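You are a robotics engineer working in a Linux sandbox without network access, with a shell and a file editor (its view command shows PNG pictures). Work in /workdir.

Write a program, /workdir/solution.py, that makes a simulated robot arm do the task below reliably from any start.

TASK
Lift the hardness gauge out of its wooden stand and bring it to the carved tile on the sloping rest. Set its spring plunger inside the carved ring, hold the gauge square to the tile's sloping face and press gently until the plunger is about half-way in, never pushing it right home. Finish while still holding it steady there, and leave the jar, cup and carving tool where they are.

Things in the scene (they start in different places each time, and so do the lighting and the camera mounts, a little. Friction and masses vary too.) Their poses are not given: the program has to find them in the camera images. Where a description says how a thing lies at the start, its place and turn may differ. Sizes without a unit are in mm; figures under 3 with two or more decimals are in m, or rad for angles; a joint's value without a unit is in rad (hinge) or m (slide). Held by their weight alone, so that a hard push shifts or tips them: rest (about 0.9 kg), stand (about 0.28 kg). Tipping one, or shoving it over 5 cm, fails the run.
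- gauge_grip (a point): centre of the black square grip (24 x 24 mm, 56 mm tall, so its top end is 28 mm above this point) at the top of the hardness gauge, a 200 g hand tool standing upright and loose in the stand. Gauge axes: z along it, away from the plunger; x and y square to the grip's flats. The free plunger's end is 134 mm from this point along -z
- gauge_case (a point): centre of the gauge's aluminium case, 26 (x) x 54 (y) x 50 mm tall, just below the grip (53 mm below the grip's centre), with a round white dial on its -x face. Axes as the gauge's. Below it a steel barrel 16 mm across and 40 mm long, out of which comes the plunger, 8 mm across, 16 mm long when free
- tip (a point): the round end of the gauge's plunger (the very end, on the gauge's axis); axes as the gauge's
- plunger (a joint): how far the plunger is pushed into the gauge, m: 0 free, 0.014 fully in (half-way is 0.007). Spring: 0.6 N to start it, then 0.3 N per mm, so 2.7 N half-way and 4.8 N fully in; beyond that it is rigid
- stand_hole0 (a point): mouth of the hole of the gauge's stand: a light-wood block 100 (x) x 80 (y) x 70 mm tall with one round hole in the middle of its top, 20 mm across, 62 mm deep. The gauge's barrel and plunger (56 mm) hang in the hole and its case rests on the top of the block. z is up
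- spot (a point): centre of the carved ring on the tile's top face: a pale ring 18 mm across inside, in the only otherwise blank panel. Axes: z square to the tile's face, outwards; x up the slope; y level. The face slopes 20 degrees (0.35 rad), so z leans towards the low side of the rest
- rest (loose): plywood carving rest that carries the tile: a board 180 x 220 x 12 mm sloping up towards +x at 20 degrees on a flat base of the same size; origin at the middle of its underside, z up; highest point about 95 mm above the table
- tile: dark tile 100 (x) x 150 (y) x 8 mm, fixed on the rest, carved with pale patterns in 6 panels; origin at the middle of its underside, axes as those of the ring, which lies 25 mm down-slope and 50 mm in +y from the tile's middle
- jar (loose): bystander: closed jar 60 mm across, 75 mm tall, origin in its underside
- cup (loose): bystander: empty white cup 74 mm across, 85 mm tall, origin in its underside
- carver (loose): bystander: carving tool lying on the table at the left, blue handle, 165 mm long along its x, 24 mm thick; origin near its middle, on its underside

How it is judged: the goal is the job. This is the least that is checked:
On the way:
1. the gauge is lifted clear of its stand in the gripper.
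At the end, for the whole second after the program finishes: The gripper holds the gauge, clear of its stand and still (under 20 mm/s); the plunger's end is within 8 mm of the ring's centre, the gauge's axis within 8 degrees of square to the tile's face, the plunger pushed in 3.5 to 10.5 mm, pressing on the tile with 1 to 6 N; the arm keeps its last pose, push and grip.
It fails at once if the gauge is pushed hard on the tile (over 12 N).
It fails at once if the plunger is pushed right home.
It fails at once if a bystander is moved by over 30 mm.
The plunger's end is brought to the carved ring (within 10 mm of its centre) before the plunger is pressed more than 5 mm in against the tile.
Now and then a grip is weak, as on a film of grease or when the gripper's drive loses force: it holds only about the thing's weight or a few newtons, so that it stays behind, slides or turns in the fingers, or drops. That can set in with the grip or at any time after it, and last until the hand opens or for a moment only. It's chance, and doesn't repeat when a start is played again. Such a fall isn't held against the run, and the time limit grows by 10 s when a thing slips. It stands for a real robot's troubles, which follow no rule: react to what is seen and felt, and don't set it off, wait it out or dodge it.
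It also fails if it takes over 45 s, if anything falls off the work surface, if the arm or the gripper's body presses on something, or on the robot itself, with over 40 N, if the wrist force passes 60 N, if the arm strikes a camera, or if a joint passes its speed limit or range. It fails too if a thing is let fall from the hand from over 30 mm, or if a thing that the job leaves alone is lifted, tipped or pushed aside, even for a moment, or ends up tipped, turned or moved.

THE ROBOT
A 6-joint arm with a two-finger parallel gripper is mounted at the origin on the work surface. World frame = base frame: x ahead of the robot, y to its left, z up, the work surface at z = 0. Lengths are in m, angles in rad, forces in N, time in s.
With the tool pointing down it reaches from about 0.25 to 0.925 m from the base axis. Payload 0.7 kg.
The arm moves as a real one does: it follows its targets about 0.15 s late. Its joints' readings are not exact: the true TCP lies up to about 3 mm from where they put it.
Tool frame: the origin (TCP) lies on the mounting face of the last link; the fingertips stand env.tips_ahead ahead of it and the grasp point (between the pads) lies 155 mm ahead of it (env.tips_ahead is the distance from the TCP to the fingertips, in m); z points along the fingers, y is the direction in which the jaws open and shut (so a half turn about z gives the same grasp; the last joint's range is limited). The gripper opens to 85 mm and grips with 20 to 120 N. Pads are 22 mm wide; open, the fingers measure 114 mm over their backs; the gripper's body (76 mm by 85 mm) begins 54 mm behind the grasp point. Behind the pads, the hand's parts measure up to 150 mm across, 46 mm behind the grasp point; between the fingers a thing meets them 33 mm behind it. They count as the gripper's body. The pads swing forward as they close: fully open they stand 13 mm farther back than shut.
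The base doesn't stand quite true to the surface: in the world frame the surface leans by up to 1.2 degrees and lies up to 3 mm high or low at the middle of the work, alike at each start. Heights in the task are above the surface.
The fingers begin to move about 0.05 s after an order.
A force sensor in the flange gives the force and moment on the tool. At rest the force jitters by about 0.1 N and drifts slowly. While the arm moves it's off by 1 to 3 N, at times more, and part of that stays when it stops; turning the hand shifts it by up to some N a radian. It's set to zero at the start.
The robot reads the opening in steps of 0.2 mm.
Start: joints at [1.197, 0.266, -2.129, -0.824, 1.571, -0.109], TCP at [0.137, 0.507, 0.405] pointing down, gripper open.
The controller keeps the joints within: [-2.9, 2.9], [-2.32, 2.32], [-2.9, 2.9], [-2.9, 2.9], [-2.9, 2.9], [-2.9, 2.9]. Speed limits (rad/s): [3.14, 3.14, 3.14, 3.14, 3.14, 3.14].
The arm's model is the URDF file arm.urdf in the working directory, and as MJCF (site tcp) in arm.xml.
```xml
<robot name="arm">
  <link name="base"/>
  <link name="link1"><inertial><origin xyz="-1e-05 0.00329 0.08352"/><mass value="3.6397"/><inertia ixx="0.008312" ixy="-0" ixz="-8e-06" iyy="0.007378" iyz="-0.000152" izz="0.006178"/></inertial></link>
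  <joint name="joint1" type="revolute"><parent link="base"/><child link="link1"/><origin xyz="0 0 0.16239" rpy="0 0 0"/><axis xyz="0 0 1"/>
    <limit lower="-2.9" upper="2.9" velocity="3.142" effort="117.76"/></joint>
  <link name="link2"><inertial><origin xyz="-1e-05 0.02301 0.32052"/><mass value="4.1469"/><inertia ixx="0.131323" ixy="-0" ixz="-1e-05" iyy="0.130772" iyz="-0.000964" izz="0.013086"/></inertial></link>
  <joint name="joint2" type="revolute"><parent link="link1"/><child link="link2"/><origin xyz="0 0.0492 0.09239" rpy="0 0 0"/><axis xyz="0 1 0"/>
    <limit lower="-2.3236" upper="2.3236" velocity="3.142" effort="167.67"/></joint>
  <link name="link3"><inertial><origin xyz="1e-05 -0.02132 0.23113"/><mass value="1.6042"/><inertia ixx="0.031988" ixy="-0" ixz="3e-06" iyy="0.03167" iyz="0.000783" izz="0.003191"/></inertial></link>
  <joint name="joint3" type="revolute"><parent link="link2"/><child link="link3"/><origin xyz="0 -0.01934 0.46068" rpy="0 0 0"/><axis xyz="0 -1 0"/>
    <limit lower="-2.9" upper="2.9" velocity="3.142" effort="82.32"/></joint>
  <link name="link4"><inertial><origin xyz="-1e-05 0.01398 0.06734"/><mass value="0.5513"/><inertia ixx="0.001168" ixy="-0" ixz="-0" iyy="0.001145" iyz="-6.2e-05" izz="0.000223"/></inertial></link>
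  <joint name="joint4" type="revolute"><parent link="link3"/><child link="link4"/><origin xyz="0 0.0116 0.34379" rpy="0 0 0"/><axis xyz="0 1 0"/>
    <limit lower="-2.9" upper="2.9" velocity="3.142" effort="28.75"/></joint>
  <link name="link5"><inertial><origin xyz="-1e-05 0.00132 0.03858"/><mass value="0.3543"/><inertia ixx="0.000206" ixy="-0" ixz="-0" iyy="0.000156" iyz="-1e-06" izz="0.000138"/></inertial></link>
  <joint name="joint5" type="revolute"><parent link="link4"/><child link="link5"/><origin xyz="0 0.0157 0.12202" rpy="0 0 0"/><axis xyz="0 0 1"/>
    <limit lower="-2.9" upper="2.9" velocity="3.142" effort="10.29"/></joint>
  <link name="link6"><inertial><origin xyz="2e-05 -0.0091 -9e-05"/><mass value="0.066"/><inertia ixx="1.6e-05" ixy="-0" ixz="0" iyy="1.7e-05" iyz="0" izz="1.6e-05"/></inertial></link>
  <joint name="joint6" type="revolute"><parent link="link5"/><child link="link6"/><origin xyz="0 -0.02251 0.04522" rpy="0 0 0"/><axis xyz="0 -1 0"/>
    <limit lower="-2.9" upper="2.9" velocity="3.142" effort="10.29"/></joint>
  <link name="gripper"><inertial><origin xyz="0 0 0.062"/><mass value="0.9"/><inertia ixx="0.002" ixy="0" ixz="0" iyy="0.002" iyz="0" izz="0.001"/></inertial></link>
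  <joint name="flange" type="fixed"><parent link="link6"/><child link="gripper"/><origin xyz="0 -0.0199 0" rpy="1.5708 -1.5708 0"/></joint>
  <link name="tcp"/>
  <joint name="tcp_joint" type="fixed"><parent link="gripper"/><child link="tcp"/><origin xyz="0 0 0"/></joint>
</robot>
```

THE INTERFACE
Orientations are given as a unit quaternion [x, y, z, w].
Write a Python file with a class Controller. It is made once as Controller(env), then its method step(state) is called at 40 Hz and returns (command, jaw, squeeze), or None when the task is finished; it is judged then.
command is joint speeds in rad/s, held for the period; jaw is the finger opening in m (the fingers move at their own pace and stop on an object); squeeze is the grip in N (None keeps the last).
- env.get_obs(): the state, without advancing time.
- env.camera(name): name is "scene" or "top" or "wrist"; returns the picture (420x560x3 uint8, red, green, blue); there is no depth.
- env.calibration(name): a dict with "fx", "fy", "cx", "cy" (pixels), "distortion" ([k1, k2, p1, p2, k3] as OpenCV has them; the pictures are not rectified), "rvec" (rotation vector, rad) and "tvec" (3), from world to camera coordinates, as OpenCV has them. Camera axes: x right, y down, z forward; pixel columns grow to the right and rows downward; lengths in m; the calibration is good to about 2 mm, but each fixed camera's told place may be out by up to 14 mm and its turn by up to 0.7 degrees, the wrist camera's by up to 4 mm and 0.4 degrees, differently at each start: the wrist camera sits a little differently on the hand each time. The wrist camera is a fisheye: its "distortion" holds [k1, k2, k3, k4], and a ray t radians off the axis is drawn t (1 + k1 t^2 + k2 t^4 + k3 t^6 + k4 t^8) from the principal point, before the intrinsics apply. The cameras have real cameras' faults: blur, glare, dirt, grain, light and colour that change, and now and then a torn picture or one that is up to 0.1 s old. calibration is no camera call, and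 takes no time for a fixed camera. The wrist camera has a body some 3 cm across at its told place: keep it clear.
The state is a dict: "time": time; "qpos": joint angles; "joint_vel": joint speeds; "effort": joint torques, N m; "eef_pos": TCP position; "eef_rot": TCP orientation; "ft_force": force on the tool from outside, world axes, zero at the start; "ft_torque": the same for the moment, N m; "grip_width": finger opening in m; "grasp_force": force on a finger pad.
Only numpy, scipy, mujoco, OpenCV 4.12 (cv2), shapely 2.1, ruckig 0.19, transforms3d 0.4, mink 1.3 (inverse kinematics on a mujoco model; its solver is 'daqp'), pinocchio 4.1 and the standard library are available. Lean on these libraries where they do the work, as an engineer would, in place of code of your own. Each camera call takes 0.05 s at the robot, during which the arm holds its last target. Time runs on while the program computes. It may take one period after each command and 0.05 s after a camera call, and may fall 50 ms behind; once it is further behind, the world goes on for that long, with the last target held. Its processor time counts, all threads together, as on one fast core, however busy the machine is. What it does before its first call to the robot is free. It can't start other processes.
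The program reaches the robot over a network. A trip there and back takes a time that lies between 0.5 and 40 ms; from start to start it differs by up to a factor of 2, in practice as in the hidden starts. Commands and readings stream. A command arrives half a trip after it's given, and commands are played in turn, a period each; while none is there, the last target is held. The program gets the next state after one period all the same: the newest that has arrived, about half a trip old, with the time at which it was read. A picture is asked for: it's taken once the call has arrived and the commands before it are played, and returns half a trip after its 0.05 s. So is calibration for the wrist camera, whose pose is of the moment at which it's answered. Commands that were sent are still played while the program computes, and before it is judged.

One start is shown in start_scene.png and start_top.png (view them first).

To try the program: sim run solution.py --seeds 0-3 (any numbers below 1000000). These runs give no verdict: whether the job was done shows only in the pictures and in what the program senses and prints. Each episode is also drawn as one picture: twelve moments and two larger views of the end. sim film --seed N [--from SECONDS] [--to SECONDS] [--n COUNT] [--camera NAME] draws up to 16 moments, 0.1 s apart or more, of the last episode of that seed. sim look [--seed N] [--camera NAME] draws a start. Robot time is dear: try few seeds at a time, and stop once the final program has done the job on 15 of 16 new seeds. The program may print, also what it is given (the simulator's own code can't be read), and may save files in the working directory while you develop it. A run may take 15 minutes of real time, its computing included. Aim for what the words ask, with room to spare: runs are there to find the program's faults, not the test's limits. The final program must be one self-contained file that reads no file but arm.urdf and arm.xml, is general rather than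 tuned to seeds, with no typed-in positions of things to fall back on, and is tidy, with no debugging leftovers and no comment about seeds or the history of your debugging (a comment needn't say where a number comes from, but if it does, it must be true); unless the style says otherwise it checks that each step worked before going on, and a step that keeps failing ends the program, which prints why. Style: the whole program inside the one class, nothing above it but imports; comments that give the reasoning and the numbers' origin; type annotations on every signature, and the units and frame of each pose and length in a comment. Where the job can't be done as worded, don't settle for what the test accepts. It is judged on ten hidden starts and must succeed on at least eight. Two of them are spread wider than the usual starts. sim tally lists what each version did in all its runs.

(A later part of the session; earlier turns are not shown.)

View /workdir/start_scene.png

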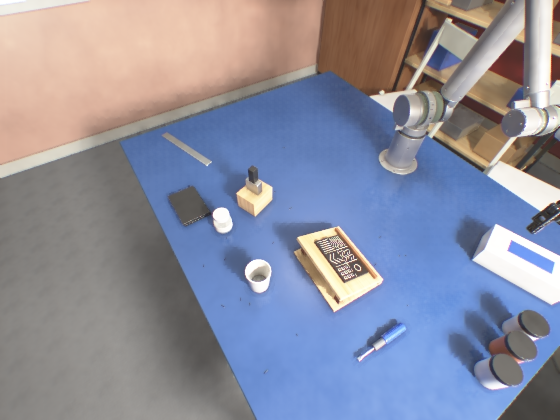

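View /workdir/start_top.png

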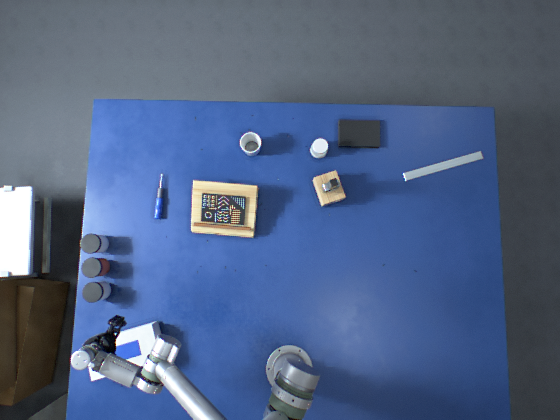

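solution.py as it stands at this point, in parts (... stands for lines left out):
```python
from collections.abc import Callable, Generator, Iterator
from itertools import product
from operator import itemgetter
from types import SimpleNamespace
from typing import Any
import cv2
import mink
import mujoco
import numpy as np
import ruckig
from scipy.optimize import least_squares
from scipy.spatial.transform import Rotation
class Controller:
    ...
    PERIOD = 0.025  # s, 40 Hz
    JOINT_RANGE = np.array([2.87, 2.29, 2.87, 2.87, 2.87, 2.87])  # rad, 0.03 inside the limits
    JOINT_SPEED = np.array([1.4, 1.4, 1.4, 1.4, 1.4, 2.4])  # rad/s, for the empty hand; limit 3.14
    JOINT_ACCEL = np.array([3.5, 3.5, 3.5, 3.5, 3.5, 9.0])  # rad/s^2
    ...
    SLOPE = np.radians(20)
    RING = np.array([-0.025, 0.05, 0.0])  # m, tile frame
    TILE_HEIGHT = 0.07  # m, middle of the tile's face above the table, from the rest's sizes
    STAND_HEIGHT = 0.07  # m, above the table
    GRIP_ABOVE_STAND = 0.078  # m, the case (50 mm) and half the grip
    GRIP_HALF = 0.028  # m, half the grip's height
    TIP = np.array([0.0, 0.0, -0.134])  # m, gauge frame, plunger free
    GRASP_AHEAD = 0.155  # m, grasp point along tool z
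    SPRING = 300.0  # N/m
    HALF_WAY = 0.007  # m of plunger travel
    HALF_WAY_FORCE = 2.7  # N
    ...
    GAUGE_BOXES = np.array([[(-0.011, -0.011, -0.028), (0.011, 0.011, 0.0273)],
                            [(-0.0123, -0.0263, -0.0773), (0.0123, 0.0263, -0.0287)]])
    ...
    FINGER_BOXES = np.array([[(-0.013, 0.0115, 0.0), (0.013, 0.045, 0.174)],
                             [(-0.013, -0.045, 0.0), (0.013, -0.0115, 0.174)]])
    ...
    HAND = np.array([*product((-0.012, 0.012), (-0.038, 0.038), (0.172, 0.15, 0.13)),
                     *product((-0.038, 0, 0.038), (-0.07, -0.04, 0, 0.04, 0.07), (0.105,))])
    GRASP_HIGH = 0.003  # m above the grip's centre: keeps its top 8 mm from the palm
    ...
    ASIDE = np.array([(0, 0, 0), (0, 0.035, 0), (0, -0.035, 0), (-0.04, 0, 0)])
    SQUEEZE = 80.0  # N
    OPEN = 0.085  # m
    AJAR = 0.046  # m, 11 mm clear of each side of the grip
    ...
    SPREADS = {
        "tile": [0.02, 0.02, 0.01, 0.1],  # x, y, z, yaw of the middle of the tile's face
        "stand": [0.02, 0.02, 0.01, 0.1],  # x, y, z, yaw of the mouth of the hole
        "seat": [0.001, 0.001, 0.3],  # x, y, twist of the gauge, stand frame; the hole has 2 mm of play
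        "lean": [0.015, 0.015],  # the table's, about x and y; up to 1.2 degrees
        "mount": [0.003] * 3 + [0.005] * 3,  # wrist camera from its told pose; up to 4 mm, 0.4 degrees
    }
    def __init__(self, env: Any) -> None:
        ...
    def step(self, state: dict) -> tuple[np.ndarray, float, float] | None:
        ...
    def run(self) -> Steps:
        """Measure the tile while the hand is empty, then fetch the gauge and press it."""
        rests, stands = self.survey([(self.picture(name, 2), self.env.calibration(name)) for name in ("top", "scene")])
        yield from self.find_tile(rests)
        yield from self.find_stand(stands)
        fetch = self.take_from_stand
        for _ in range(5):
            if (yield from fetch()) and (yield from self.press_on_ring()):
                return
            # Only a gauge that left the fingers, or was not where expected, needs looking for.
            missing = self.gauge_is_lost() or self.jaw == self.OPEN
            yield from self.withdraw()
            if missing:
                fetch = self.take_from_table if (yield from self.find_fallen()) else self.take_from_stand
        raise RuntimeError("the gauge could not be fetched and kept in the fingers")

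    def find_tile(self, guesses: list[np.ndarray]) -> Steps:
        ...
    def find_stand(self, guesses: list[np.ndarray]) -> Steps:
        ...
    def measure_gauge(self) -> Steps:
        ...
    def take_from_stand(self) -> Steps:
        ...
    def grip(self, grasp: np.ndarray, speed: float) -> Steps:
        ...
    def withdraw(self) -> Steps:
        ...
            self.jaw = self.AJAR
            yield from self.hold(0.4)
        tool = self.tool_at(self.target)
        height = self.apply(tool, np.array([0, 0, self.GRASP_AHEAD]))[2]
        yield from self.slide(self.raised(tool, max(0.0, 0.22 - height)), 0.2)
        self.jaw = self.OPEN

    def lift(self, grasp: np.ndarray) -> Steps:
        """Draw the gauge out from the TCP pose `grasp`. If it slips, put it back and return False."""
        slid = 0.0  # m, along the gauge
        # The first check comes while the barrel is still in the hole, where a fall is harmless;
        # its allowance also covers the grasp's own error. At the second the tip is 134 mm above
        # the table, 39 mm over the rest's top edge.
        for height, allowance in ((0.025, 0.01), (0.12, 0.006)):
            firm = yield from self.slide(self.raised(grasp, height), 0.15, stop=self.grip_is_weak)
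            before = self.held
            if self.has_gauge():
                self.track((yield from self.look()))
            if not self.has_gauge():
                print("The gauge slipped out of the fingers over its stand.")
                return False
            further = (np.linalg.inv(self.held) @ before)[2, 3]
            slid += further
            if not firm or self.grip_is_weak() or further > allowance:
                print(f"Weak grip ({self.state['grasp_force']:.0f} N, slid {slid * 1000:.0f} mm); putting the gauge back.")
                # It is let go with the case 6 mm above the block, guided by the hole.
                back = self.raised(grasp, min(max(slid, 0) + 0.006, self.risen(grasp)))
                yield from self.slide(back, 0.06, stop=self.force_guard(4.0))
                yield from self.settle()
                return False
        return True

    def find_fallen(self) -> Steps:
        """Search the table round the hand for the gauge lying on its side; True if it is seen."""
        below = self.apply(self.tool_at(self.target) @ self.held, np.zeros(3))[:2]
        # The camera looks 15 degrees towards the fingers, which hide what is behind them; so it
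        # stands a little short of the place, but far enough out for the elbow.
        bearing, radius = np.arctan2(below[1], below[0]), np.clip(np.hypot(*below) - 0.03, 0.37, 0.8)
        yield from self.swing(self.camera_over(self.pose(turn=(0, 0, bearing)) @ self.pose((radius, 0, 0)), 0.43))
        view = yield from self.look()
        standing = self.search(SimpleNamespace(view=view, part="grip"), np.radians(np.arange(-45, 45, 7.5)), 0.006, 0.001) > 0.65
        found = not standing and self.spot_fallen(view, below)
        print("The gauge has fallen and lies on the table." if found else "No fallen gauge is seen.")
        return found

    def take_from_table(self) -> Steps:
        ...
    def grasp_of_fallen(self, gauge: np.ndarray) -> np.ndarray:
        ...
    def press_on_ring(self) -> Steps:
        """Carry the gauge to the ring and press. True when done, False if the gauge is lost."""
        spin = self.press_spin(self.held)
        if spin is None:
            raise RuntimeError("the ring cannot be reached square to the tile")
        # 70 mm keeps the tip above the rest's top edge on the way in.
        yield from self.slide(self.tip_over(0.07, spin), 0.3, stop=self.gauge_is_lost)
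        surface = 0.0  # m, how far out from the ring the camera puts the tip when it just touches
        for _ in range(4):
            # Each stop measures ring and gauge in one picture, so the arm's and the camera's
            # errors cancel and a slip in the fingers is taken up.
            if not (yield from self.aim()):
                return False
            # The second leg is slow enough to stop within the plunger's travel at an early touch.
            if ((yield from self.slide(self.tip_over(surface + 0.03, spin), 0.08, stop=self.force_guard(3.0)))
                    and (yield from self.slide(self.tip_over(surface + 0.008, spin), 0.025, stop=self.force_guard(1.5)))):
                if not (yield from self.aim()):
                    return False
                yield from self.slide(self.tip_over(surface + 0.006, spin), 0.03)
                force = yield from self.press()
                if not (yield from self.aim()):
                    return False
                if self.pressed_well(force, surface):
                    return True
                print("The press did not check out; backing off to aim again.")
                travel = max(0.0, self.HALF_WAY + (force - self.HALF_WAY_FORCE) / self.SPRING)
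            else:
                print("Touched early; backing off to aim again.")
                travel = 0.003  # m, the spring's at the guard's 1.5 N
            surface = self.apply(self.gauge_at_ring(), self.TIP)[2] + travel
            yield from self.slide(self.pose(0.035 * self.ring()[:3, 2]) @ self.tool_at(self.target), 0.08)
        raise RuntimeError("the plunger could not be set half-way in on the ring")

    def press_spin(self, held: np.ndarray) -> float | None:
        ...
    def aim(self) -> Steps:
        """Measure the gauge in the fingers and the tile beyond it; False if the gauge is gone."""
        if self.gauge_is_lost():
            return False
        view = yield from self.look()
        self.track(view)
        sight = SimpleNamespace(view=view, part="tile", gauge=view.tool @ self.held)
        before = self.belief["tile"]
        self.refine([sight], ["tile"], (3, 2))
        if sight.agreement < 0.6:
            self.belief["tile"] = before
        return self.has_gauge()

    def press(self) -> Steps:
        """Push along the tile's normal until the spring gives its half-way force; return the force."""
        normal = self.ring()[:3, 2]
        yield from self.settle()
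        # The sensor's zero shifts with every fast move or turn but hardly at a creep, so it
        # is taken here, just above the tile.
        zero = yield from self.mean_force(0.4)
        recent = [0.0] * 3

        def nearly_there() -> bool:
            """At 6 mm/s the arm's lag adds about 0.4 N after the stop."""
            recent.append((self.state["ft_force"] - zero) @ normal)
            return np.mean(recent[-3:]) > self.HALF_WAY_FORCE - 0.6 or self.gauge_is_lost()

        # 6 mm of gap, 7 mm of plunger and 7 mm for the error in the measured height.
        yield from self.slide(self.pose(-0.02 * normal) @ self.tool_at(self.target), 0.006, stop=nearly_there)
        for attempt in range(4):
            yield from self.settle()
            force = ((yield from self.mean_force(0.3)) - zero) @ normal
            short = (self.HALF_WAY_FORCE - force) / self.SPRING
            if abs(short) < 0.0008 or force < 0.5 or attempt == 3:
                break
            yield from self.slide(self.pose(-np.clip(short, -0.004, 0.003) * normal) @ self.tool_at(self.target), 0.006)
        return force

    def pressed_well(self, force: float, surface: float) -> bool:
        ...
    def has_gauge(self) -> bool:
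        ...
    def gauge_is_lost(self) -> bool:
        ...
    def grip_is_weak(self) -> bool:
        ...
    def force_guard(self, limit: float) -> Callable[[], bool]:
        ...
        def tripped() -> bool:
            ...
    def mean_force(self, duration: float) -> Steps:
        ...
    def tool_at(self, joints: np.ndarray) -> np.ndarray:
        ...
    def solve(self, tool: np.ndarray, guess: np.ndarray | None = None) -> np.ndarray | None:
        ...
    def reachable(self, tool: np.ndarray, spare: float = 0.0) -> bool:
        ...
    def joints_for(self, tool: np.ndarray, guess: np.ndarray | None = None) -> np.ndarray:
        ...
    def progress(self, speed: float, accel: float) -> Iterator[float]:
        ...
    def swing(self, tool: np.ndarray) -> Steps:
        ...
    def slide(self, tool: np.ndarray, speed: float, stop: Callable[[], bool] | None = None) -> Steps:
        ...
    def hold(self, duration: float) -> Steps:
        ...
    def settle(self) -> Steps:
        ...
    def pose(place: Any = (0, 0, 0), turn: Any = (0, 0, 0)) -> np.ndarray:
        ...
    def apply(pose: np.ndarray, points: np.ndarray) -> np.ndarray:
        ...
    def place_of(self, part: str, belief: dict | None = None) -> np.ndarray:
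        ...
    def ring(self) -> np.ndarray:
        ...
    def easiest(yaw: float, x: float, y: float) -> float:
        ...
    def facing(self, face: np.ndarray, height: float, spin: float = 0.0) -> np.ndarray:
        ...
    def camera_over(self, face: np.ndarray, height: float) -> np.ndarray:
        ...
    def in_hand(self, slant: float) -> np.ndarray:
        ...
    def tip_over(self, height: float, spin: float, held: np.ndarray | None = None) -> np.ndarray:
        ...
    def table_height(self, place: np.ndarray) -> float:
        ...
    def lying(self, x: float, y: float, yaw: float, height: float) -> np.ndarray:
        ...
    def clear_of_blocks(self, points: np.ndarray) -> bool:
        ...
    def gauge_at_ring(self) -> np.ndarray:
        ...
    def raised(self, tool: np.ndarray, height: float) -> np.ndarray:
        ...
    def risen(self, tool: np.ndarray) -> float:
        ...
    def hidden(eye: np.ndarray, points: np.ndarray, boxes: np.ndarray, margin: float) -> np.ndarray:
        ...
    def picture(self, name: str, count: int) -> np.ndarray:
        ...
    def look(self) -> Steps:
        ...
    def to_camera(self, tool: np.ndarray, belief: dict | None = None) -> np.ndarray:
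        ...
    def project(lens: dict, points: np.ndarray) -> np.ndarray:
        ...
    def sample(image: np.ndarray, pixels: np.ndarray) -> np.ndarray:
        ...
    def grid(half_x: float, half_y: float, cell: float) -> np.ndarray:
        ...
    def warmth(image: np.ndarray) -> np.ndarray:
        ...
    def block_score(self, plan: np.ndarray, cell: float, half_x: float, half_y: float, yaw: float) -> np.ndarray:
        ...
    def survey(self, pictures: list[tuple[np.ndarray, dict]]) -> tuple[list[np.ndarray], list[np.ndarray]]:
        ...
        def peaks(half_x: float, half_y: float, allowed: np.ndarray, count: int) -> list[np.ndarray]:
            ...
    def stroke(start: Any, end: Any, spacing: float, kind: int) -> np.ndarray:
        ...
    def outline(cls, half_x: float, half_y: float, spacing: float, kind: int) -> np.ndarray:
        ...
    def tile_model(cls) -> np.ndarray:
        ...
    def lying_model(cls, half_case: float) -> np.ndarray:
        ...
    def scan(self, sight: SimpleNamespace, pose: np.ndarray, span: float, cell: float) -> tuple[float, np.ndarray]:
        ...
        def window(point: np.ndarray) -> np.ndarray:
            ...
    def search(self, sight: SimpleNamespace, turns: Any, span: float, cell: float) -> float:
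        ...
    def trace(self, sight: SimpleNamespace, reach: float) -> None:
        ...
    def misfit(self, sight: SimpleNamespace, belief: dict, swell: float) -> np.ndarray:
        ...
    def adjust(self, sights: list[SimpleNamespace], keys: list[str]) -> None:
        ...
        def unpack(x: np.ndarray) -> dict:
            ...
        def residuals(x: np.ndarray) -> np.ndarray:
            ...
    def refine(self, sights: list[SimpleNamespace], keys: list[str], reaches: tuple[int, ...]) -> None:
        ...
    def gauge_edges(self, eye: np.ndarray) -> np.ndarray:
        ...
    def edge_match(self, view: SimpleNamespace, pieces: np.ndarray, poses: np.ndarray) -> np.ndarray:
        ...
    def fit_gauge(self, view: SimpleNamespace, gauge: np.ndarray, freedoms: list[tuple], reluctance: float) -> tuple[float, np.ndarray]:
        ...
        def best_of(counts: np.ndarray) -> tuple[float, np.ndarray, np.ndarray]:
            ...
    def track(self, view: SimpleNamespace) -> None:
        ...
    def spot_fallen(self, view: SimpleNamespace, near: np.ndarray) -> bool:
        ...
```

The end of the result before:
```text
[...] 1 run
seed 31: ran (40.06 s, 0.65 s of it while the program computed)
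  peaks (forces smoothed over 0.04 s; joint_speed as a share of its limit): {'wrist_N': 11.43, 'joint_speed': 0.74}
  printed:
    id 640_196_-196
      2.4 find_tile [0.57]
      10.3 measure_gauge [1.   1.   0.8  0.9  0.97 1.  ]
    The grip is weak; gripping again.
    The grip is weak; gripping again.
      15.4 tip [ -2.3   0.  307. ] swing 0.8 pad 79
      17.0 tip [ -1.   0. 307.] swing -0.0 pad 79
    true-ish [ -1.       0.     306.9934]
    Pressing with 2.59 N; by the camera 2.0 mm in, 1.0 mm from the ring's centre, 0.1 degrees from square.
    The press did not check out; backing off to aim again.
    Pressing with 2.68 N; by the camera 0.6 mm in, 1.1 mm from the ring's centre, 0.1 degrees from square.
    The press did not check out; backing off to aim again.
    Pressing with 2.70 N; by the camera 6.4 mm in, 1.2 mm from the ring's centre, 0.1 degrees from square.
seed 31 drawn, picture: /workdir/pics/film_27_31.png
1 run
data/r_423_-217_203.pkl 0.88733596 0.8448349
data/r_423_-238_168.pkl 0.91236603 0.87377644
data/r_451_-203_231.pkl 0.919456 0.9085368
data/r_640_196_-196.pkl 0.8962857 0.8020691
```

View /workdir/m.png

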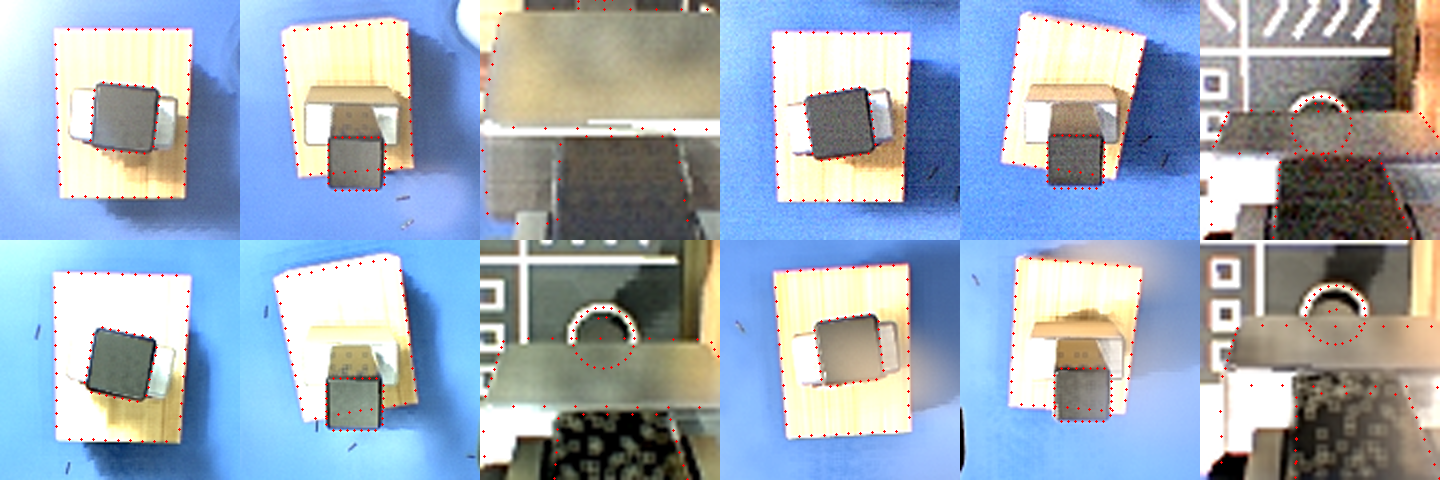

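```bash
cd /workdir; python - <<'E'
import pickle,numpy as np
np.set_printoptions(precision=1,suppress=True)
for f in ('data/r_423_-217_203.pkl','data/r_640_196_-196.pkl'):
  log=pickle.load(open(f,'rb'))[1]
  for i,(s,t,n) in enumerate(log):
    if abs(s['ft_force'][2])>5.5: print(round(s['time'],2),n,s['ft_force'],round(s['eef_pos'][2]*1000,1),round(s['grip_width']*1000,1),round(s['grasp_force']))
  print()
E
```

```text
12.25 slide [ 3.  -1.6  8.8] 305.1 23.1 81
16.06 slide [-1.9 -2.  12.2] 349.6 23.0 84
16.08 hold [-5.6 -2.6 18.7] 349.4 23.0 85
16.11 hold [-6.5 -3.6 20.1] 349.4 23.0 85
16.13 hold [-6.8 -3.9 21.9] 349.3 23.0 85
16.16 hold [-7.1 -4.  23.3] 349.3 23.0 85
16.18 hold [-7.6 -4.4 24.5] 349.3 23.0 85
16.21 hold [-8.1 -4.2 25.1] 349.3 23.0 85
16.23 hold [-8.1 -4.3 25.3] 349.3 23.0 85
16.26 hold [-8.  -4.2 25.4] 349.3 23.0 85
16.28 settle [-2.8 -2.8  5.8] 349.2 23.0 82
23.66 slide [ 2.5 -1.5  6.3] 304.9 23.1 80
23.68 slide [ 3.7 -1.3  7.9] 304.9 23.1 80

12.87 hold [ 0.7 -5.2  6.3] 316.6 22.8 81
12.89 hold [-0.7 -5.1 11.7] 316.6 22.8 81
12.92 hold [-1.1 -5.4 11.5] 316.6 22.8 81
12.94 hold [-1.  -5.3 10.7] 316.6 22.8 81
12.97 hold [-0.7 -5.3 11.1] 316.6 22.8 81
12.99 hold [-0.8 -5.6 11.3] 316.6 22.8 81
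13.02 hold [-1.1 -5.4 11.1] 316.6 22.8 81
13.04 hold [-0.3 -5.5  7.5] 316.5 22.8 81
13.07 hold [-0.1 -5.6  6.5] 316.5 22.8 81
13.09 hold [ 0.2 -5.4  6.4] 316.5 22.8 81
13.97 hold [ 0.8 -5.2  6.7] 316.6 22.8 81
13.99 hold [-1.  -5.3 11.5] 316.6 22.8 81
14.02 hold [-1.2 -5.9 11.4] 316.6 22.8 81
14.04 hold [-1.1 -5.4 11.2] 316.6 22.8 81
14.07 hold [-1.2 -5.3 10.9] 316.6 22.8 81
14.09 hold [-0.9 -5.3 11.1] 316.6 22.8 81
14.12 hold [-0.6 -5.1 11.3] 316.6 22.8 81
14.14 hold [-0.8 -5.4 11.4] 316.6 22.8 81
14.17 hold [-1.  -5.5 11.3] 316.6 22.8 81
14.19 hold [-1.1 -5.6 11.1] 316.6 22.8 81
14.22 hold [-0.9 -5.6 11.5] 316.6 22.8 81
14.24 hold [-1.  -5.5 11.4] 316.6 22.8 81
14.27 hold [-1.  -5.6 11.1] 316.6 22.8 81
14.29 hold [-1.1 -5.2 11.1] 316.6 22.8 81
14.32 hold [-1.1 -5.7 11.2] 316.6 22.8 81
14.34 hold [-0.9 -5.2 11.1] 316.6 22.8 81
14.37 hold [-0.7 -5.3 11.3] 316.6 22.8 81
14.39 hold [-1.  -5.5 11.3] 316.6 22.8 81
14.42 hold [-1.1 -5.4 10.9] 316.6 22.8 81
14.44 hold [-1.1 -5.3 11.2] 316.6 22.8 81
14.47 slide [-0.8 -5.5 11.3] 316.6 22.8 81
14.49 slide [-1.1 -5.4 11.3] 316.6 22.8 81
14.52 slide [-1.  -5.4 10.9] 316.6 22.8 81
14.54 slide [-0.8 -5.2 11. ] 316.6 22.8 81
14.57 slide [-1.  -5.5 11.1] 316.6 22.8 81
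14.59 slide [-1.1 -5.3 11.1] 316.6 22.8 81
14.62 slide [-0.8 -5.4 11.2] 316.6 22.8 81
14.64 slide [-0.8 -5.5 11. ] 316.6 22.8 81
14.67 slide [-0.2 -5.7 11.3] 316.6 22.8 81
14.69 slide [ 1.9 -6.9  7.2] 316.6 22.8 81
```

```bash
cd /workdir; mv data/r_* old/; python - <<'E'
exec(open('dev/edit.py').read())
between('    def lift(','    def find_fallen','''    def lift(self, grasp: np.ndarray) -> Steps:
        """Draw the gauge out from the TCP pose `grasp`; True if it is clear of the stand and held."""
        gripped = self.held
        # The first check comes with the barrel still in the hole, where a bad grip is easily
        # mended. 10 mm is allowed for the error of the grasp and of the camera.
        firm = yield from self.slide(self.raised(grasp, 0.025), 0.15, stop=self.grip_is_weak)
        slid = yield from self.slid_since(gripped)
        if not firm or self.grip_is_weak() or slid > 0.01:
            print(f"Weak grip ({self.state['grasp_force']:.0f} N, slid {slid * 1000:.0f} mm); setting the gauge down.")
            # It is let go with the case at most 6 mm above the block, guided by the hole.
            back = self.raised(grasp, min(slid + 0.006, self.risen(grasp)))
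            yield from self.slide(back, 0.06, stop=self.force_guard(4.0))
            yield from self.settle()
            return False
        # Once out, the barrel could catch on the hole's rim on its way back, so later slips are
        # measured and allowed for. 120 mm puts the tip 39 mm higher than the rest's top edge.
        yield from self.slide(self.raised(grasp, 0.12), 0.15, stop=self.gauge_is_lost)
        slid = yield from self.slid_since(gripped)
        if slid > 0.01:
            print(f"The gauge has slid {slid * 1000:.0f} mm; carrying it higher.")
            yield from self.slide(self.raised(grasp, 0.12 + slid), 0.1, stop=self.gauge_is_lost)
        return self.has_gauge()

    def slid_since(self, gripped: np.ndarray) -> Steps:
        """Look how far (m) the gauge has slid out since its pose in the tool frame was `gripped`."""
        if not self.has_gauge():
            return 0.0
        self.track((yield from self.look()))
        return max(0.0, (np.linalg.inv(self.held) @ gripped)[2, 3])

''')
rep('''            # The second leg is slow''','''            free = yield from self.mean_force(0.2)
            # The second leg is slow''')
rep("force = yield from self.press()","force = yield from self.press(free)")
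between('    def press(self','        recent = [0.0]','''    def press(self, free: np.ndarray) -> Steps:
        """Push along the tile's normal until the spring gives its half-way force; return that force.

        `free` is the sensor's reading (N, world axes) taken well clear of the tile.
        """
        normal = self.ring()[:3, 2]
        stroke = 0.02  # m: 6 mm of gap, 7 mm of plunger and 7 mm for error in the measured height
        # The sensor's zero shifts with every fast move or turn but hardly at a creep, so it is
        # taken just above the tile; and again farther out if the plunger seems to touch already.
        yield from self.settle()
        zero = yield from self.mean_force(0.4)
        if (zero - free) @ normal > 0.7:
            stroke += 0.012
            yield from self.slide(self.pose(0.012 * normal) @ self.tool_at(self.target), 0.025)
            yield from self.settle()
            zero = yield from self.mean_force(0.4)
''')
rep('''        # 6 mm of gap, 7 mm of plunger and 7 mm for the error in the measured height.
        yield from self.slide(self.pose(-0.02 * normal) @''','''        yield from self.slide(self.pose(-stroke * normal) @''')
rep('''            yield from self.withdraw()
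''','''            if self.gauge_is_lost():
                print("The gauge is out of the fingers.")
            yield from self.withdraw()
''')
save()
E
awk 'length>120{print FILENAME": "FNR": "length}' solution.py; cat solution.py
```

```text
solution.py: 178: 121
solution.py: 179: 124
solution.py: 292: 129
solution.py: 347: 122
solution.py: 720: 124
solution.py: 731: 132
solution.py: 762: 122
solution.py: 943: 126
solution.py: 947: 136
solution.py: 958: 137
solution.py: 989: 126
from collections.abc import Callable, Generator, Iterator
from itertools import product
from operator import itemgetter
from types import SimpleNamespace
from typing import Any

import cv2
import mink
import mujoco
import numpy as np
import ruckig
from scipy.optimize import least_squares
from scipy.spatial.transform import Rotation


class Controller:
    """Takes the hardness gauge from its stand and presses it half-way in on the tile's ring.

    The fixed cameras say roughly where the rest and the stand are. The wrist camera then
    measures both, and its own seat on the hand, by fitting their outlines. It also watches
    the gauge in the fingers, and the force sensor sets the depth of the press.

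    Units are m, rad, N and s unless stated. A pose is a 4 x 4 matrix, in the world frame
    unless its comment says otherwise. The gauge frame has its origin at the grip's centre.
    """

    # A piece of the job: yields one joint target (rad) per period and may return a result.
    Steps = Generator[np.ndarray, None, Any]

    PERIOD = 0.025  # s, 40 Hz
    JOINT_RANGE = np.array([2.87, 2.29, 2.87, 2.87, 2.87, 2.87])  # rad, 0.03 inside the limits
    JOINT_SPEED = np.array([1.4, 1.4, 1.4, 1.4, 1.4, 2.4])  # rad/s, for the empty hand; limit 3.14
    JOINT_ACCEL = np.array([3.5, 3.5, 3.5, 3.5, 3.5, 9.0])  # rad/s^2

    # Sizes from the task's description.
    SLOPE = np.radians(20)
    RING = np.array([-0.025, 0.05, 0.0])  # m, tile frame
    TILE_HEIGHT = 0.07  # m, middle of the tile's face above the table, from the rest's sizes
    STAND_HEIGHT = 0.07  # m, above the table
    GRIP_ABOVE_STAND = 0.078  # m, the case (50 mm) and half the grip
    GRIP_HALF = 0.028  # m, half the grip's height
    TIP = np.array([0.0, 0.0, -0.134])  # m, gauge frame, plunger free
    GRASP_AHEAD = 0.155  # m, grasp point along tool z
    SPRING = 300.0  # N/m
    HALF_WAY = 0.007  # m of plunger travel
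    HALF_WAY_FORCE = 2.7  # N

    # Grip and case as (low corner, high corner), m, gauge frame. Their edges are bevelled
    # and show up to 1 mm inside the stated sizes.
    GAUGE_BOXES = np.array([[(-0.011, -0.011, -0.028), (0.011, 0.011, 0.0273)],
                            [(-0.0123, -0.0263, -0.0773), (0.0123, 0.0263, -0.0287)]])
    # The fingers shut on the grip, likewise, m, tool frame.
    FINGER_BOXES = np.array([[(-0.013, 0.0115, 0.0), (0.013, 0.045, 0.174)],
                             [(-0.013, -0.045, 0.0), (0.013, -0.0115, 0.174)]])

    # Points round the fingers when ajar and round the hand's widest part, m, tool frame.
    HAND = np.array([*product((-0.012, 0.012), (-0.038, 0.038), (0.172, 0.15, 0.13)),
                     *product((-0.038, 0, 0.038), (-0.07, -0.04, 0, 0.04, 0.07), (0.105,))])

    GRASP_HIGH = 0.003  # m above the grip's centre: keeps its top 8 mm from the palm
    # Camera places to try over the stand (m, stand frame); glare differs between them.
    ASIDE = np.array([(0, 0, 0), (0, 0.035, 0), (0, -0.035, 0), (-0.04, 0, 0)])
    SQUEEZE = 80.0  # N
    OPEN = 0.085  # m
    AJAR = 0.046  # m, 11 mm clear of each side of the grip

    # How far each fitted quantity may be from its prior (m for places, rad for angles).
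    SPREADS = {
        "tile": [0.02, 0.02, 0.01, 0.1],  # x, y, z, yaw of the middle of the tile's face
        "stand": [0.02, 0.02, 0.01, 0.1],  # x, y, z, yaw of the mouth of the hole
        "seat": [0.001, 0.001, 0.3],  # x, y, twist of the gauge, stand frame; the hole has 2 mm of play
        "lean": [0.015, 0.015],  # the table's, about x and y; up to 1.2 degrees
        "mount": [0.003] * 3 + [0.005] * 3,  # wrist camera from its told pose; up to 4 mm, 0.4 degrees
    }

    def __init__(self, env: Any) -> None:
        self.env = env
        model = mujoco.MjModel.from_xml_path("arm.xml")
        model.jnt_limited[:] = 0  # solved freely, then wrapped and checked against JOINT_RANGE
        self.arm = mink.Configuration(model)
        self.goal = mink.FrameTask("tcp", "site", 1.0, 1.0, lm_damping=1e-6)
        self.models = {
            "tile": self.tile_model(),
            "stand": self.outline(0.05, 0.04, 0.008, -1),
            "grip": self.outline(0.012, 0.012, 0.003, 1),
            "flat": self.lying_model(0.027),
            "edgewise": self.lying_model(0.013),
        }
        self.belief = {key: np.zeros(len(spread)) for key, spread in self.SPREADS.items()}
        self.tile_sights: list[SimpleNamespace] = []
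        self.held = np.eye(4)  # the gauge's pose in the tool frame, once gripped
        self.boxes = self.GAUGE_BOXES
        self.fallen = np.eye(4)  # the gauge's pose on the table, should it fall
        self.jaw = self.OPEN

        self.state = env.get_obs()
        self.target = self.posture = np.array(self.state["qpos"])
        self.lens = env.calibration("wrist")
        # The wrist camera's told pose in the tool frame.
        self.told_mount = np.linalg.inv(self.pose(self.lens["tvec"], self.lens["rvec"]) @ self.tool_at(self.target))
        self.job = self.run()

    def step(self, state: dict) -> tuple[np.ndarray, float, float] | None:
        """Joint speeds (rad/s), opening (m) and squeeze (N) for one period; None at the end."""
        self.state = state
        try:
            target = next(self.job)
        except StopIteration:
            return None
        except RuntimeError as reason:
            print(f"Stopped at {state['time']:.1f} s: {reason}")
            return None
        speeds, self.target = (target - self.target) / self.PERIOD, target
        return speeds, self.jaw, self.SQUEEZE

    # ------------------------------------------------------------------ the job

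    def run(self) -> Steps:
        """Measure the tile while the hand is empty, then fetch the gauge and press it."""
        rests, stands = self.survey([(self.picture(name, 2), self.env.calibration(name)) for name in ("top", "scene")])
        yield from self.find_tile(rests)
        yield from self.find_stand(stands)
        fetch = self.take_from_stand
        for _ in range(5):
            if (yield from fetch()) and (yield from self.press_on_ring()):
                return
            # Only a gauge that left the fingers, or was not where expected, needs looking for.
            missing = self.gauge_is_lost() or self.jaw == self.OPEN
            if self.gauge_is_lost():
                print("The gauge is out of the fingers.")
            yield from self.withdraw()
            if missing:
                fetch = self.take_from_table if (yield from self.find_fallen()) else self.take_from_stand
        raise RuntimeError("the gauge could not be fetched and kept in the fingers")

    def find_tile(self, guesses: list[np.ndarray]) -> Steps:
        """Confirm one of the guesses (x, y in m, yaw) and fit the tile and the camera's mount."""
        # From above the rest's outline looks the same after a half turn, so both are tried.
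        for (x, y, yaw), flip in product(guesses, (0, np.pi)):
            self.belief["tile"] = np.array([x, y, self.TILE_HEIGHT, yaw + flip])
            self.tile_sights, misses = [], 0
            # Turning the hand about its axis between pictures separates the camera's offset
            # from the tile's place. From 0.31 m the fingertips pass above the gauge's top.
            for spin in np.radians([-90, 60, -15, 100, -60]):
                tool = self.facing(self.pose(self.ring()[:3, 3], (0, 0, yaw + flip)), 0.31, spin)
                if not self.reachable(tool):
                    continue
                yield from self.swing(tool)
                sight = SimpleNamespace(view=(yield from self.look()), part="tile")
                before = self.belief["tile"]
                if self.tile_sights:
                    self.search(sight, [0.0], 0.015, 0.0012)
                else:
                    self.search(sight, np.radians(np.arange(-14, 15, 2)), 0.05, 0.0012)
                self.refine([sight], ["tile"], (3, 2))
                if sight.agreement > 0.6:
                    self.tile_sights.append(sight)
                else:
                    self.belief["tile"], misses = before, misses + 1
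                if len(self.tile_sights) == 2:
                    self.adjust(self.tile_sights, ["tile", "lean", "mount"])
                    self.refine(self.tile_sights, ["tile", "lean", "mount"], (2,))
                    return
                if misses == 2 and not self.tile_sights:
                    break
        raise RuntimeError("no tile with a ring found within reach")

    def find_stand(self, guesses: list[np.ndarray]) -> Steps:
        """Confirm that one of the guesses (x, y in m, yaw) is the stand with the gauge in it."""
        for (x, y, yaw), aside in product(guesses, self.ASIDE[:3]):
            self.belief["stand"] = np.array([x, y, self.STAND_HEIGHT, self.easiest(yaw, x, y)])
            self.belief["seat"] = np.zeros(3)
            tool = self.camera_over(self.place_of("stand") @ self.pose(1.5 * aside), 0.33)
            if not self.reachable(tool):
                continue
            yield from self.swing(tool)
            view = yield from self.look()
            match = self.search(SimpleNamespace(view=view, part="stand"), np.radians(np.arange(-90, 90, 6)), 0.05, 0.002)
            match += self.search(SimpleNamespace(view=view, part="grip"), np.radians(np.arange(-45, 45, 7.5)), 0.008, 0.001)
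            if match > 1.1:  # of 2; a clear view gives about 1.8, the cup or the notebook 0.7
                self.belief["stand"][3] = self.easiest(self.belief["stand"][3], x, y)
                return
        raise RuntimeError("no stand with the gauge in it found within reach")

    def measure_gauge(self) -> Steps:
        """Fit the standing gauge from two places, ending over it; True if the fit is good."""
        # From straight above, the grip's top is a clean dark square, unless it mirrors a lamp.
        before = dict(self.belief, seat=np.zeros(3))
        for aside in self.ASIDE:
            self.belief = dict(before)
            yield from self.swing(self.camera_over(self.place_of("stand") @ self.pose(aside), 0.295))
            view = yield from self.look()
            sights = [SimpleNamespace(view=view, part=part) for part in ("stand", "grip")]
            self.search(sights[0], np.radians(np.arange(-12, 13, 3)), 0.015, 0.0015)
            match = self.search(sights[1], np.radians(np.arange(-45, 45, 5)), 0.008, 0.0008)
            self.refine(sights, ["stand", "seat"], (3, 2))
            if match > 0.45 and sights[1].agreement > 0.6:
                break
        else:
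            self.belief = before
            return False
        # The move to the start of the grasp is the baseline that gives the height.
        yield from self.swing(self.facing(self.place_of("grip"), 0.19))
        view = yield from self.look()
        sights += [SimpleNamespace(view=view, part=part) for part in ("stand", "grip")]
        self.refine(sights + self.tile_sights, list(self.SPREADS), (4, 2, 2))
        return sights[1].agreement > 0.6 and max(sights[2].agreement, sights[3].agreement) > 0.4

    def take_from_stand(self) -> Steps:
        """Grip the standing gauge from above and lift it clear; True if that worked."""
        self.boxes = self.GAUGE_BOXES
        if not (yield from self.measure_gauge()):
            print("The gauge was not seen in its stand.")
            return False
        # If the tile is so near the base that the elbow cannot fold enough to point the hand
        # squarely at it, a slanted grasp keeps the hand nearer upright for the press.
        slant = 0.0 if self.press_spin(self.in_hand(0.0)) is not None else np.radians(18)
        self.held = self.in_hand(slant)
        grasp = self.place_of("grip") @ self.pose((0, 0, -self.GRIP_HALF)) @ np.linalg.inv(self.held)
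        if slant:
            yield from self.slide(self.raised(grasp, 0.06), 0.2)
        return (yield from self.grip(grasp, 0.08)) and (yield from self.lift(grasp))

    def grip(self, grasp: np.ndarray, speed: float) -> Steps:
        """Go down to the TCP pose `grasp` at a speed (m/s) and close; True if the grip is firm."""
        self.jaw = self.AJAR
        if not (yield from self.slide(grasp, speed, stop=self.force_guard(8.0))):
            print("The hand met something on its way down.")
            return False
        yield from self.hold(0.15)  # the arm's lag
        for _ in range(3):
            self.jaw = 0.0
            yield from self.hold(0.7)
            if not self.has_gauge():
                print("The fingers did not close on the grip.")
                return False
            if not self.grip_is_weak():
                return True
            print("The grip is weak; gripping again.")
            self.jaw = self.AJAR
            yield from self.hold(0.4)
        return False

    def withdraw(self) -> Steps:
        """Let go and rise until the fingertips are higher than the standing gauge."""
        if self.jaw == 0.0:
            self.jaw = self.AJAR
            yield from self.hold(0.4)
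        tool = self.tool_at(self.target)
        height = self.apply(tool, np.array([0, 0, self.GRASP_AHEAD]))[2]
        yield from self.slide(self.raised(tool, max(0.0, 0.22 - height)), 0.2)
        self.jaw = self.OPEN

    def lift(self, grasp: np.ndarray) -> Steps:
        """Draw the gauge out from the TCP pose `grasp`; True if it is clear of the stand and held."""
        gripped = self.held
        # The first check comes with the barrel still in the hole, where a bad grip is easily
        # mended. 10 mm is allowed for the error of the grasp and of the camera.
        firm = yield from self.slide(self.raised(grasp, 0.025), 0.15, stop=self.grip_is_weak)
        slid = yield from self.slid_since(gripped)
        if not firm or self.grip_is_weak() or slid > 0.01:
            print(f"Weak grip ({self.state['grasp_force']:.0f} N, slid {slid * 1000:.0f} mm); setting the gauge down.")
            # It is let go with the case at most 6 mm above the block, guided by the hole.
            back = self.raised(grasp, min(slid + 0.006, self.risen(grasp)))
            yield from self.slide(back, 0.06, stop=self.force_guard(4.0))
            yield from self.settle()
            return False
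        # Once out, the barrel could catch on the hole's rim on its way back, so later slips are
        # measured and allowed for. 120 mm puts the tip 39 mm higher than the rest's top edge.
        yield from self.slide(self.raised(grasp, 0.12), 0.15, stop=self.gauge_is_lost)
        slid = yield from self.slid_since(gripped)
        if slid > 0.01:
            print(f"The gauge has slid {slid * 1000:.0f} mm; carrying it higher.")
            yield from self.slide(self.raised(grasp, 0.12 + slid), 0.1, stop=self.gauge_is_lost)
< truncated lines 286-793 >
...ing_model(cls, half_case: float) -> np.ndarray:
        """The lying gauge's outline from above, its case `half_case` (m) to a side of its axis.

        The origin is at the case's centre and x points to the tip.
        """
        side = [(-0.081, 0.012), (-0.025, 0.012), (-0.025, half_case), (0.025, half_case),
                (0.025, 0.008), (0.065, 0.008), (0.065, 0.004), (0.081, 0.004)]
        corners = [(x, -y) for x, y in side] + side[::-1]
        return np.vstack([cls.stroke(corners[i - 1], corners[i], 0.006, -1) for i in range(len(corners))
                          if np.hypot(*np.subtract(corners[i - 1], corners[i])) > 0.01])

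    def scan(self, sight: SimpleNamespace, pose: np.ndarray, span: float, cell: float) -> tuple[float, np.ndarray]:
        """Shift a part over its own plane, up to `span` from `pose` in steps of `cell` (m).

        Returns the best match, from 0 to 1, and the place (m, world frame) at which it lies.
        """
        model = self.models[sight.part]
        points = self.grid(*(np.abs(model[:, :2]).max(0) + span + 4 * cell), cell)
        pixels = self.project(self.lens, self.apply(self.to_camera(sight.view.tool) @ pose, points))
        plan = cv2.GaussianBlur(self.sample(sight.view.channels[sight.part], pixels), (0, 0), 0.8)
        n = round(span / cell)

        def window(point: np.ndarray) -> np.ndarray:
            """The plan's values at a model point (m, part frame) for every shift."""
            i, j = round(point[0] / cell) + plan.shape[0] // 2, round(point[1] / cell) + plan.shape[1] // 2
            return plan[i - n:i + n + 1, j - n:j + n + 1]

        total = np.zeros((2 * n + 1, 2 * n + 1), np.float32)
        for point, normal, kind in zip(model[:, :3], model[:, 3:6] * cell, model[:, 6].tolist()):
            if kind:
                contrast = kind * (window(point + 1.5 * normal) - window(point - 1.5 * normal))
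            else:
                contrast = window(point) - np.maximum(window(point + 2 * normal), window(point - 2 * normal))
            # Levels off above 12 grey levels, so that many faint marks outvote a few strong ones.
            total += contrast / (np.abs(contrast) + 12)
        i, j = np.unravel_index(np.argmax(total), total.shape)
        return total[i, j] / len(model), self.apply(pose, np.array([i - n, j - n, 0]) * cell)

    def search(self, sight: SimpleNamespace, turns: Any, span: float, cell: float) -> float:
        """Move the belief about a part to its best `scan` over the turns (rad); return the match."""
        key = "seat" if sight.part == "grip" else sight.part
        eye = np.linalg.inv(self.to_camera(sight.view.tool))[:3, 3]
        start, best = self.belief[key], -1.0
        for turn in turns:
            values = np.r_[start[:-1], start[-1] + turn]
            match, place = self.scan(sight, self.place_of(sight.part, {**self.belief, key: values}), span, cell)
            if match > best:
                if sight.part == "grip":
                    values[:2] = self.apply(np.linalg.inv(self.place_of("stand")), place)[:2]
                else:
                    # A shift along a slope changes the height; go back along the ray to the known one.
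                    values[:3] = eye + (place - eye) * (start[2] - eye[2]) / (place[2] - eye[2])
                best, self.belief[key] = match, values
        return best

    def trace(self, sight: SimpleNamespace, reach: float) -> None:
        """Find the part's visible model rows within `reach` (pixels) of where they are expected."""
        model, place = self.models[sight.part], self.place_of(sight.part)
        to_camera = self.to_camera(sight.view.tool) @ place
        eye = np.linalg.inv(to_camera)[:3, 3]  # m, part frame
        # Where a side face shows, it and the top can look alike and the edge is not to be trusted.
        usable = (model[:, 6] == 0) | (np.sum((eye - model[:, :3]) * model[:, 3:6], 1) < 0.08 * eye[2])
        if hasattr(sight, "gauge"):
            to_gauge = np.linalg.inv(sight.gauge) @ place
            barrel = [[(-0.008, -0.008, self.TIP[2]), (0.008, 0.008, -0.078)]]  # m, gauge frame
            usable &= ~self.hidden(self.apply(to_gauge, eye), self.apply(to_gauge, model[:, :3]),
                                   np.vstack([self.boxes, barrel]), 0.002)
        points, normals, kinds = model[usable, :3], model[usable, 3:6], model[usable, 6:]
        pixels, ahead, outside = (self.project(self.lens, self.apply(to_camera, points + 1e-4 * nudge))
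                                  for nudge in (0, np.cross(normals, [0, 0, 1]), normals))
        along = (ahead - pixels) / np.linalg.norm(ahead - pixels, axis=1, keepdims=True)
        across = along[:, ::-1] * [1, -1]
        across *= np.sign(np.sum(across * (outside - pixels), 1, keepdims=True))
        # Brightness across each mark in quarter pixels, averaged over four pixels along it.
        offsets = np.arange(-4 * reach - 8, 4 * reach + 9) / 4
        lines = pixels[:, None] + offsets[:, None] * across[:, None]
        profile = np.mean([self.sample(sight.view.channels[sight.part], lines + shift * along[:, None])
                           for shift in (-1.5, -0.5, 0.5, 1.5)], 0)
        profile = cv2.GaussianBlur(profile, (9, 1), 2)
        edge = kinds * (profile[:, 12:-4] - profile[:, 4:-12])
        line = profile[:, 8:-8] - (profile[:, 16:] + profile[:, :-16]) / 2
        response = np.where(kinds == 0, line, edge)
        peak = response.argmax(1)
        found = (peak > 0) & (peak < response.shape[1] - 1) & (response.max(1) > 6)
        sight.points, sight.across, sight.is_edge = points[found], across[found], kinds[found, 0] != 0
        sight.pixels = (pixels + offsets[8:-8][peak][:, None] * across)[found]
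        sight.sought = len(points)

    def misfit(self, sight: SimpleNamespace, belief: dict, swell: float) -> np.ndarray:
        """Distance (pixels) of each traced mark from its model point; `swell` is the edges' bloom."""
        if not len(sight.points):
            return np.zeros(0)
        to_camera = self.to_camera(sight.view.tool, belief) @ self.place_of(sight.part, belief)
        drawn = self.project(self.lens, self.apply(to_camera, sight.points))
        return np.sum((sight.pixels - drawn) * sight.across, 1) - swell * sight.is_edge

    def adjust(self, sights: list[SimpleNamespace], keys: list[str]) -> None:
        """Fit the named beliefs to the traced marks, and note what share of each sight agrees."""
        spread = np.concatenate([self.SPREADS[key] for key in keys])
        start = np.concatenate([self.belief[key] for key in keys])
        # Places are held loosely to where they were, small offsets to zero.
        prior = np.concatenate([self.belief[key] * (key not in ("seat", "lean", "mount")) for key in keys])
        cuts, count = np.cumsum([len(self.SPREADS[key]) for key in keys])[:-1], len(spread)

        def unpack(x: np.ndarray) -> dict:
            """The unknowns are the beliefs in units of their spreads, then a swell for each sight."""
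            return {**self.belief, **dict(zip(keys, np.split(prior + x[:count] * spread, cuts)))}

        def residuals(x: np.ndarray) -> np.ndarray:
            """Cauchy's loss at half a pixel on the marks, plain squares on the priors."""
            belief = unpack(x)
            errors = np.concatenate([self.misfit(sight, belief, swell) for sight, swell in zip(sights, x[count:])])
            return np.r_[0.5 * np.sign(errors) * np.sqrt(np.log1p((errors / 0.5) ** 2)), x[:count], x[count:] / 0.5]

        x = least_squares(residuals, np.r_[(start - prior) / spread, np.zeros(len(sights))], ftol=1e-3, max_nfev=20).x
        self.belief = unpack(x)
        for sight, swell in zip(sights, x[count:]):
            sight.agreement = np.sum(np.abs(self.misfit(sight, self.belief, swell)) < 0.8) / sight.sought

    def refine(self, sights: list[SimpleNamespace], keys: list[str], reaches: tuple[int, ...]) -> None:
        """Trace and adjust once for each reach (pixels)."""
        for reach in reaches:
            for sight in sights:
                self.trace(sight, reach)
            self.adjust(sights, keys)

    # ------------------------------------------------------------------ the gauge in the fingers

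    def gauge_edges(self, eye: np.ndarray) -> np.ndarray:
        """The gauge's edges that show from `eye`, as short pieces of four points (m, gauge frame)."""
        lines = []
        for box, axis, (i, j) in product(self.boxes, range(3), product((0, 1), repeat=2)):
            ends = box.copy()
            ends[:, axis - 1], ends[:, axis - 2] = box[i, axis - 1], box[j, axis - 2]
            lines.append(ends)
        towards = np.r_[eye[:2], 0] / np.hypot(*eye[:2])
        sideways = np.cross([0, 0, 1], towards)
        for side, (radius, top, bottom) in product((-1, 1), [(0.008, -0.078, -0.118), (0.004, -0.118, -0.13)]):
            lines.append(side * radius * sideways + [(0, 0, top), (0, 0, bottom)])
        rim = [0.0075 * (np.cos(a) * towards + np.sin(a) * sideways) + (0, 0, -0.118) for a in (-1.2, -0.4, 0.4, 1.2)]
        lines += zip(rim[:-1], rim[1:])
        pieces = []
        for start, end in lines:
            count = max(1, round(np.linalg.norm(end - start) / 0.012))
            pieces.append(np.linspace(start, end, 4 * count + 2)[1:-1].reshape(count, 4, 3))
        pieces = np.vstack(pieces)
        barrel = [[(-0.006, -0.006, -0.117), (0.006, 0.006, -0.078)]]  # a box inside it
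        behind = self.hidden(eye, pieces.reshape(-1, 3), np.vstack([self.boxes, barrel]), -0.0002)
        return pieces[~behind.reshape(-1, 4).any(1)]

    def edge_match(self, view: SimpleNamespace, pieces: np.ndarray, poses: np.ndarray) -> np.ndarray:
        """How well the pieces lie on edges of the picture (0 to 1) for each pose (camera frame).

        The case mirrors its surroundings, so an edge of any colour and either sign counts.
        """
        smooth = cv2.GaussianBlur(view.colour, (0, 0), 0.7)
        points = pieces.reshape(-1, 3) @ poses[:, :3, :3].transpose(0, 2, 1) + poses[:, None, :3, 3]
        pixels = self.project(self.lens, points.astype(np.float32)).reshape(len(poses), -1, 4, 2)
        along = pixels[:, :, 3] - pixels[:, :, 0]
        along /= np.linalg.norm(along, axis=-1, keepdims=True) + 1e-6
        slope_x, slope_y = (sum(self.sample(slope, pixels[:, :, k]) for k in range(4)) / 4
                            for slope in (cv2.Sobel(smooth, -1, 1, 0, scale=1 / 8), cv2.Sobel(smooth, -1, 0, 1, scale=1 / 8)))
        strength = np.linalg.norm(slope_x * along[..., 1:] - slope_y * along[..., :1], axis=-1)
        return np.mean(strength / (strength + 10), 1)

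    def fit_gauge(self, view: SimpleNamespace, gauge: np.ndarray, freedoms: list[tuple], reluctance: float) -> tuple[float, np.ndarray]:
        """The best match and pose of the gauge on a grid about the pose `gauge`, then a finer one.

        A freedom is (axis, step, first, last): axes 0 to 2 are moves (m) along the gauge's x, y
        and z, 3 to 5 turns (rad) about them. `reluctance` is the match that a move must gain.
        """
        to_camera = self.to_camera(view.tool)
        eye = np.linalg.inv(to_camera)[:3, 3]
        pieces = self.gauge_edges(self.apply(np.linalg.inv(gauge), eye))
        if self.has_gauge():
            to_tool = np.linalg.inv(view.tool)
            covered = self.hidden(self.apply(to_tool, eye), self.apply(to_tool @ gauge, pieces.reshape(-1, 3)), self.FINGER_BOXES, 0.001)
            pieces = pieces[~covered.reshape(-1, 4).any(1)]
        axes, steps, firsts, lasts = map(np.array, zip(*freedoms))

        def best_of(counts: np.ndarray) -> tuple[float, np.ndarray, np.ndarray]:
            """Match, step counts and pose of the best among the rows of step counts."""
            moves = np.zeros((len(counts), 6))
            moves[:, axes] = counts * steps
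            poses = np.tile(np.eye(4), (len(counts), 1, 1))
            poses[:, :3, :3], poses[:, :3, 3] = Rotation.from_rotvec(moves[:, 3:]).as_matrix(), moves[:, :3]
            matches = self.edge_match(view, pieces, to_camera @ gauge @ poses)
            best = np.argmax(matches - reluctance * np.log1p((counts / 1.7) ** 2).sum(1))
            return matches[best], counts[best], gauge @ poses[best]

        coarse = best_of(np.array(list(product(*map(range, firsts, lasts + 1)))))[1]
        match, _, pose = best_of(coarse + np.array(list(product(range(-4, 5), repeat=len(axes)))) / 4)
        return match, pose

    def track(self, view: SimpleNamespace) -> None:
        """Update the gauge's pose in the hand. Between flat pads it can only slide and swing."""
        # Steps of about a pixel, over all that leaves the grip between the pads. A move must
        # earn its size with a better match, so that a poor picture changes little.
        freedoms = [(0, 0.001, -4, 4), (2, 0.002, -19, 3), (4, 0.0175, -12, 12)]
        self.held = np.linalg.inv(view.tool) @ self.fit_gauge(view, view.tool @ self.held, freedoms, 0.01)[1]

    def spot_fallen(self, view: SimpleNamespace, near: np.ndarray) -> bool:
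        """Look for the gauge lying within 0.22 m of `near` (x, y in m) and note its pose; True if seen."""
        # The gauge is grey where the table is blue. The blocks' tops are painted out.
        warmth = self.warmth(view.colour)
        for part, half in (("stand", (0.055, 0.045)), ("tile", (0.1, 0.11))):
            corners = self.apply(self.to_camera(view.tool) @ self.place_of(part), self.outline(*half, 0.01, 0)[:, :3])
            cv2.fillConvexPoly(warmth, cv2.convexHull(self.project(self.lens, corners).astype(np.int32)), float(warmth.min()))
        # It lies on a wide or a narrow side of its case. The gauge frame's y is kept level, for
        # the jaws, so on a narrow side the case's two widths change places.
        sides = {"flat": (self.GAUGE_BOXES, 0.013), "edgewise": (self.GAUGE_BOXES[..., [1, 0, 2]], 0.027)}
        guesses = []
        for part, sector in product(sides, range(0, 360, 45)):
            view.channels[part] = 500 * warmth  # scaled to about grey levels
            self.belief[part] = np.array([*near, self.table_height(near) + sides[part][1] + 0.012, np.radians(sector)])
            match = self.search(SimpleNamespace(view=view, part=part), np.radians(np.arange(0, 45, 7.5)), 0.22, 0.003)
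            guesses.append((match, *self.belief[part]))
        # The outline only proposes; the edges of the solid gauge decide.
        fits = []
        freedoms = [(1, 0.002, -7, 7), (2, 0.002, -7, 7), (3, 0.03, -5, 5)]
        for (_, x, y, _, yaw), (boxes, height) in product(sorted(guesses)[-5:], sides.values()):
            self.boxes = boxes
            fits.append((*self.fit_gauge(view, self.lying(x, y, yaw, height), freedoms, 0.0), boxes))
        match, self.fallen, self.boxes = max(fits, key=itemgetter(0))
        return match > 0.65  # the gauge gives about 0.8, clutter up to 0.6
```

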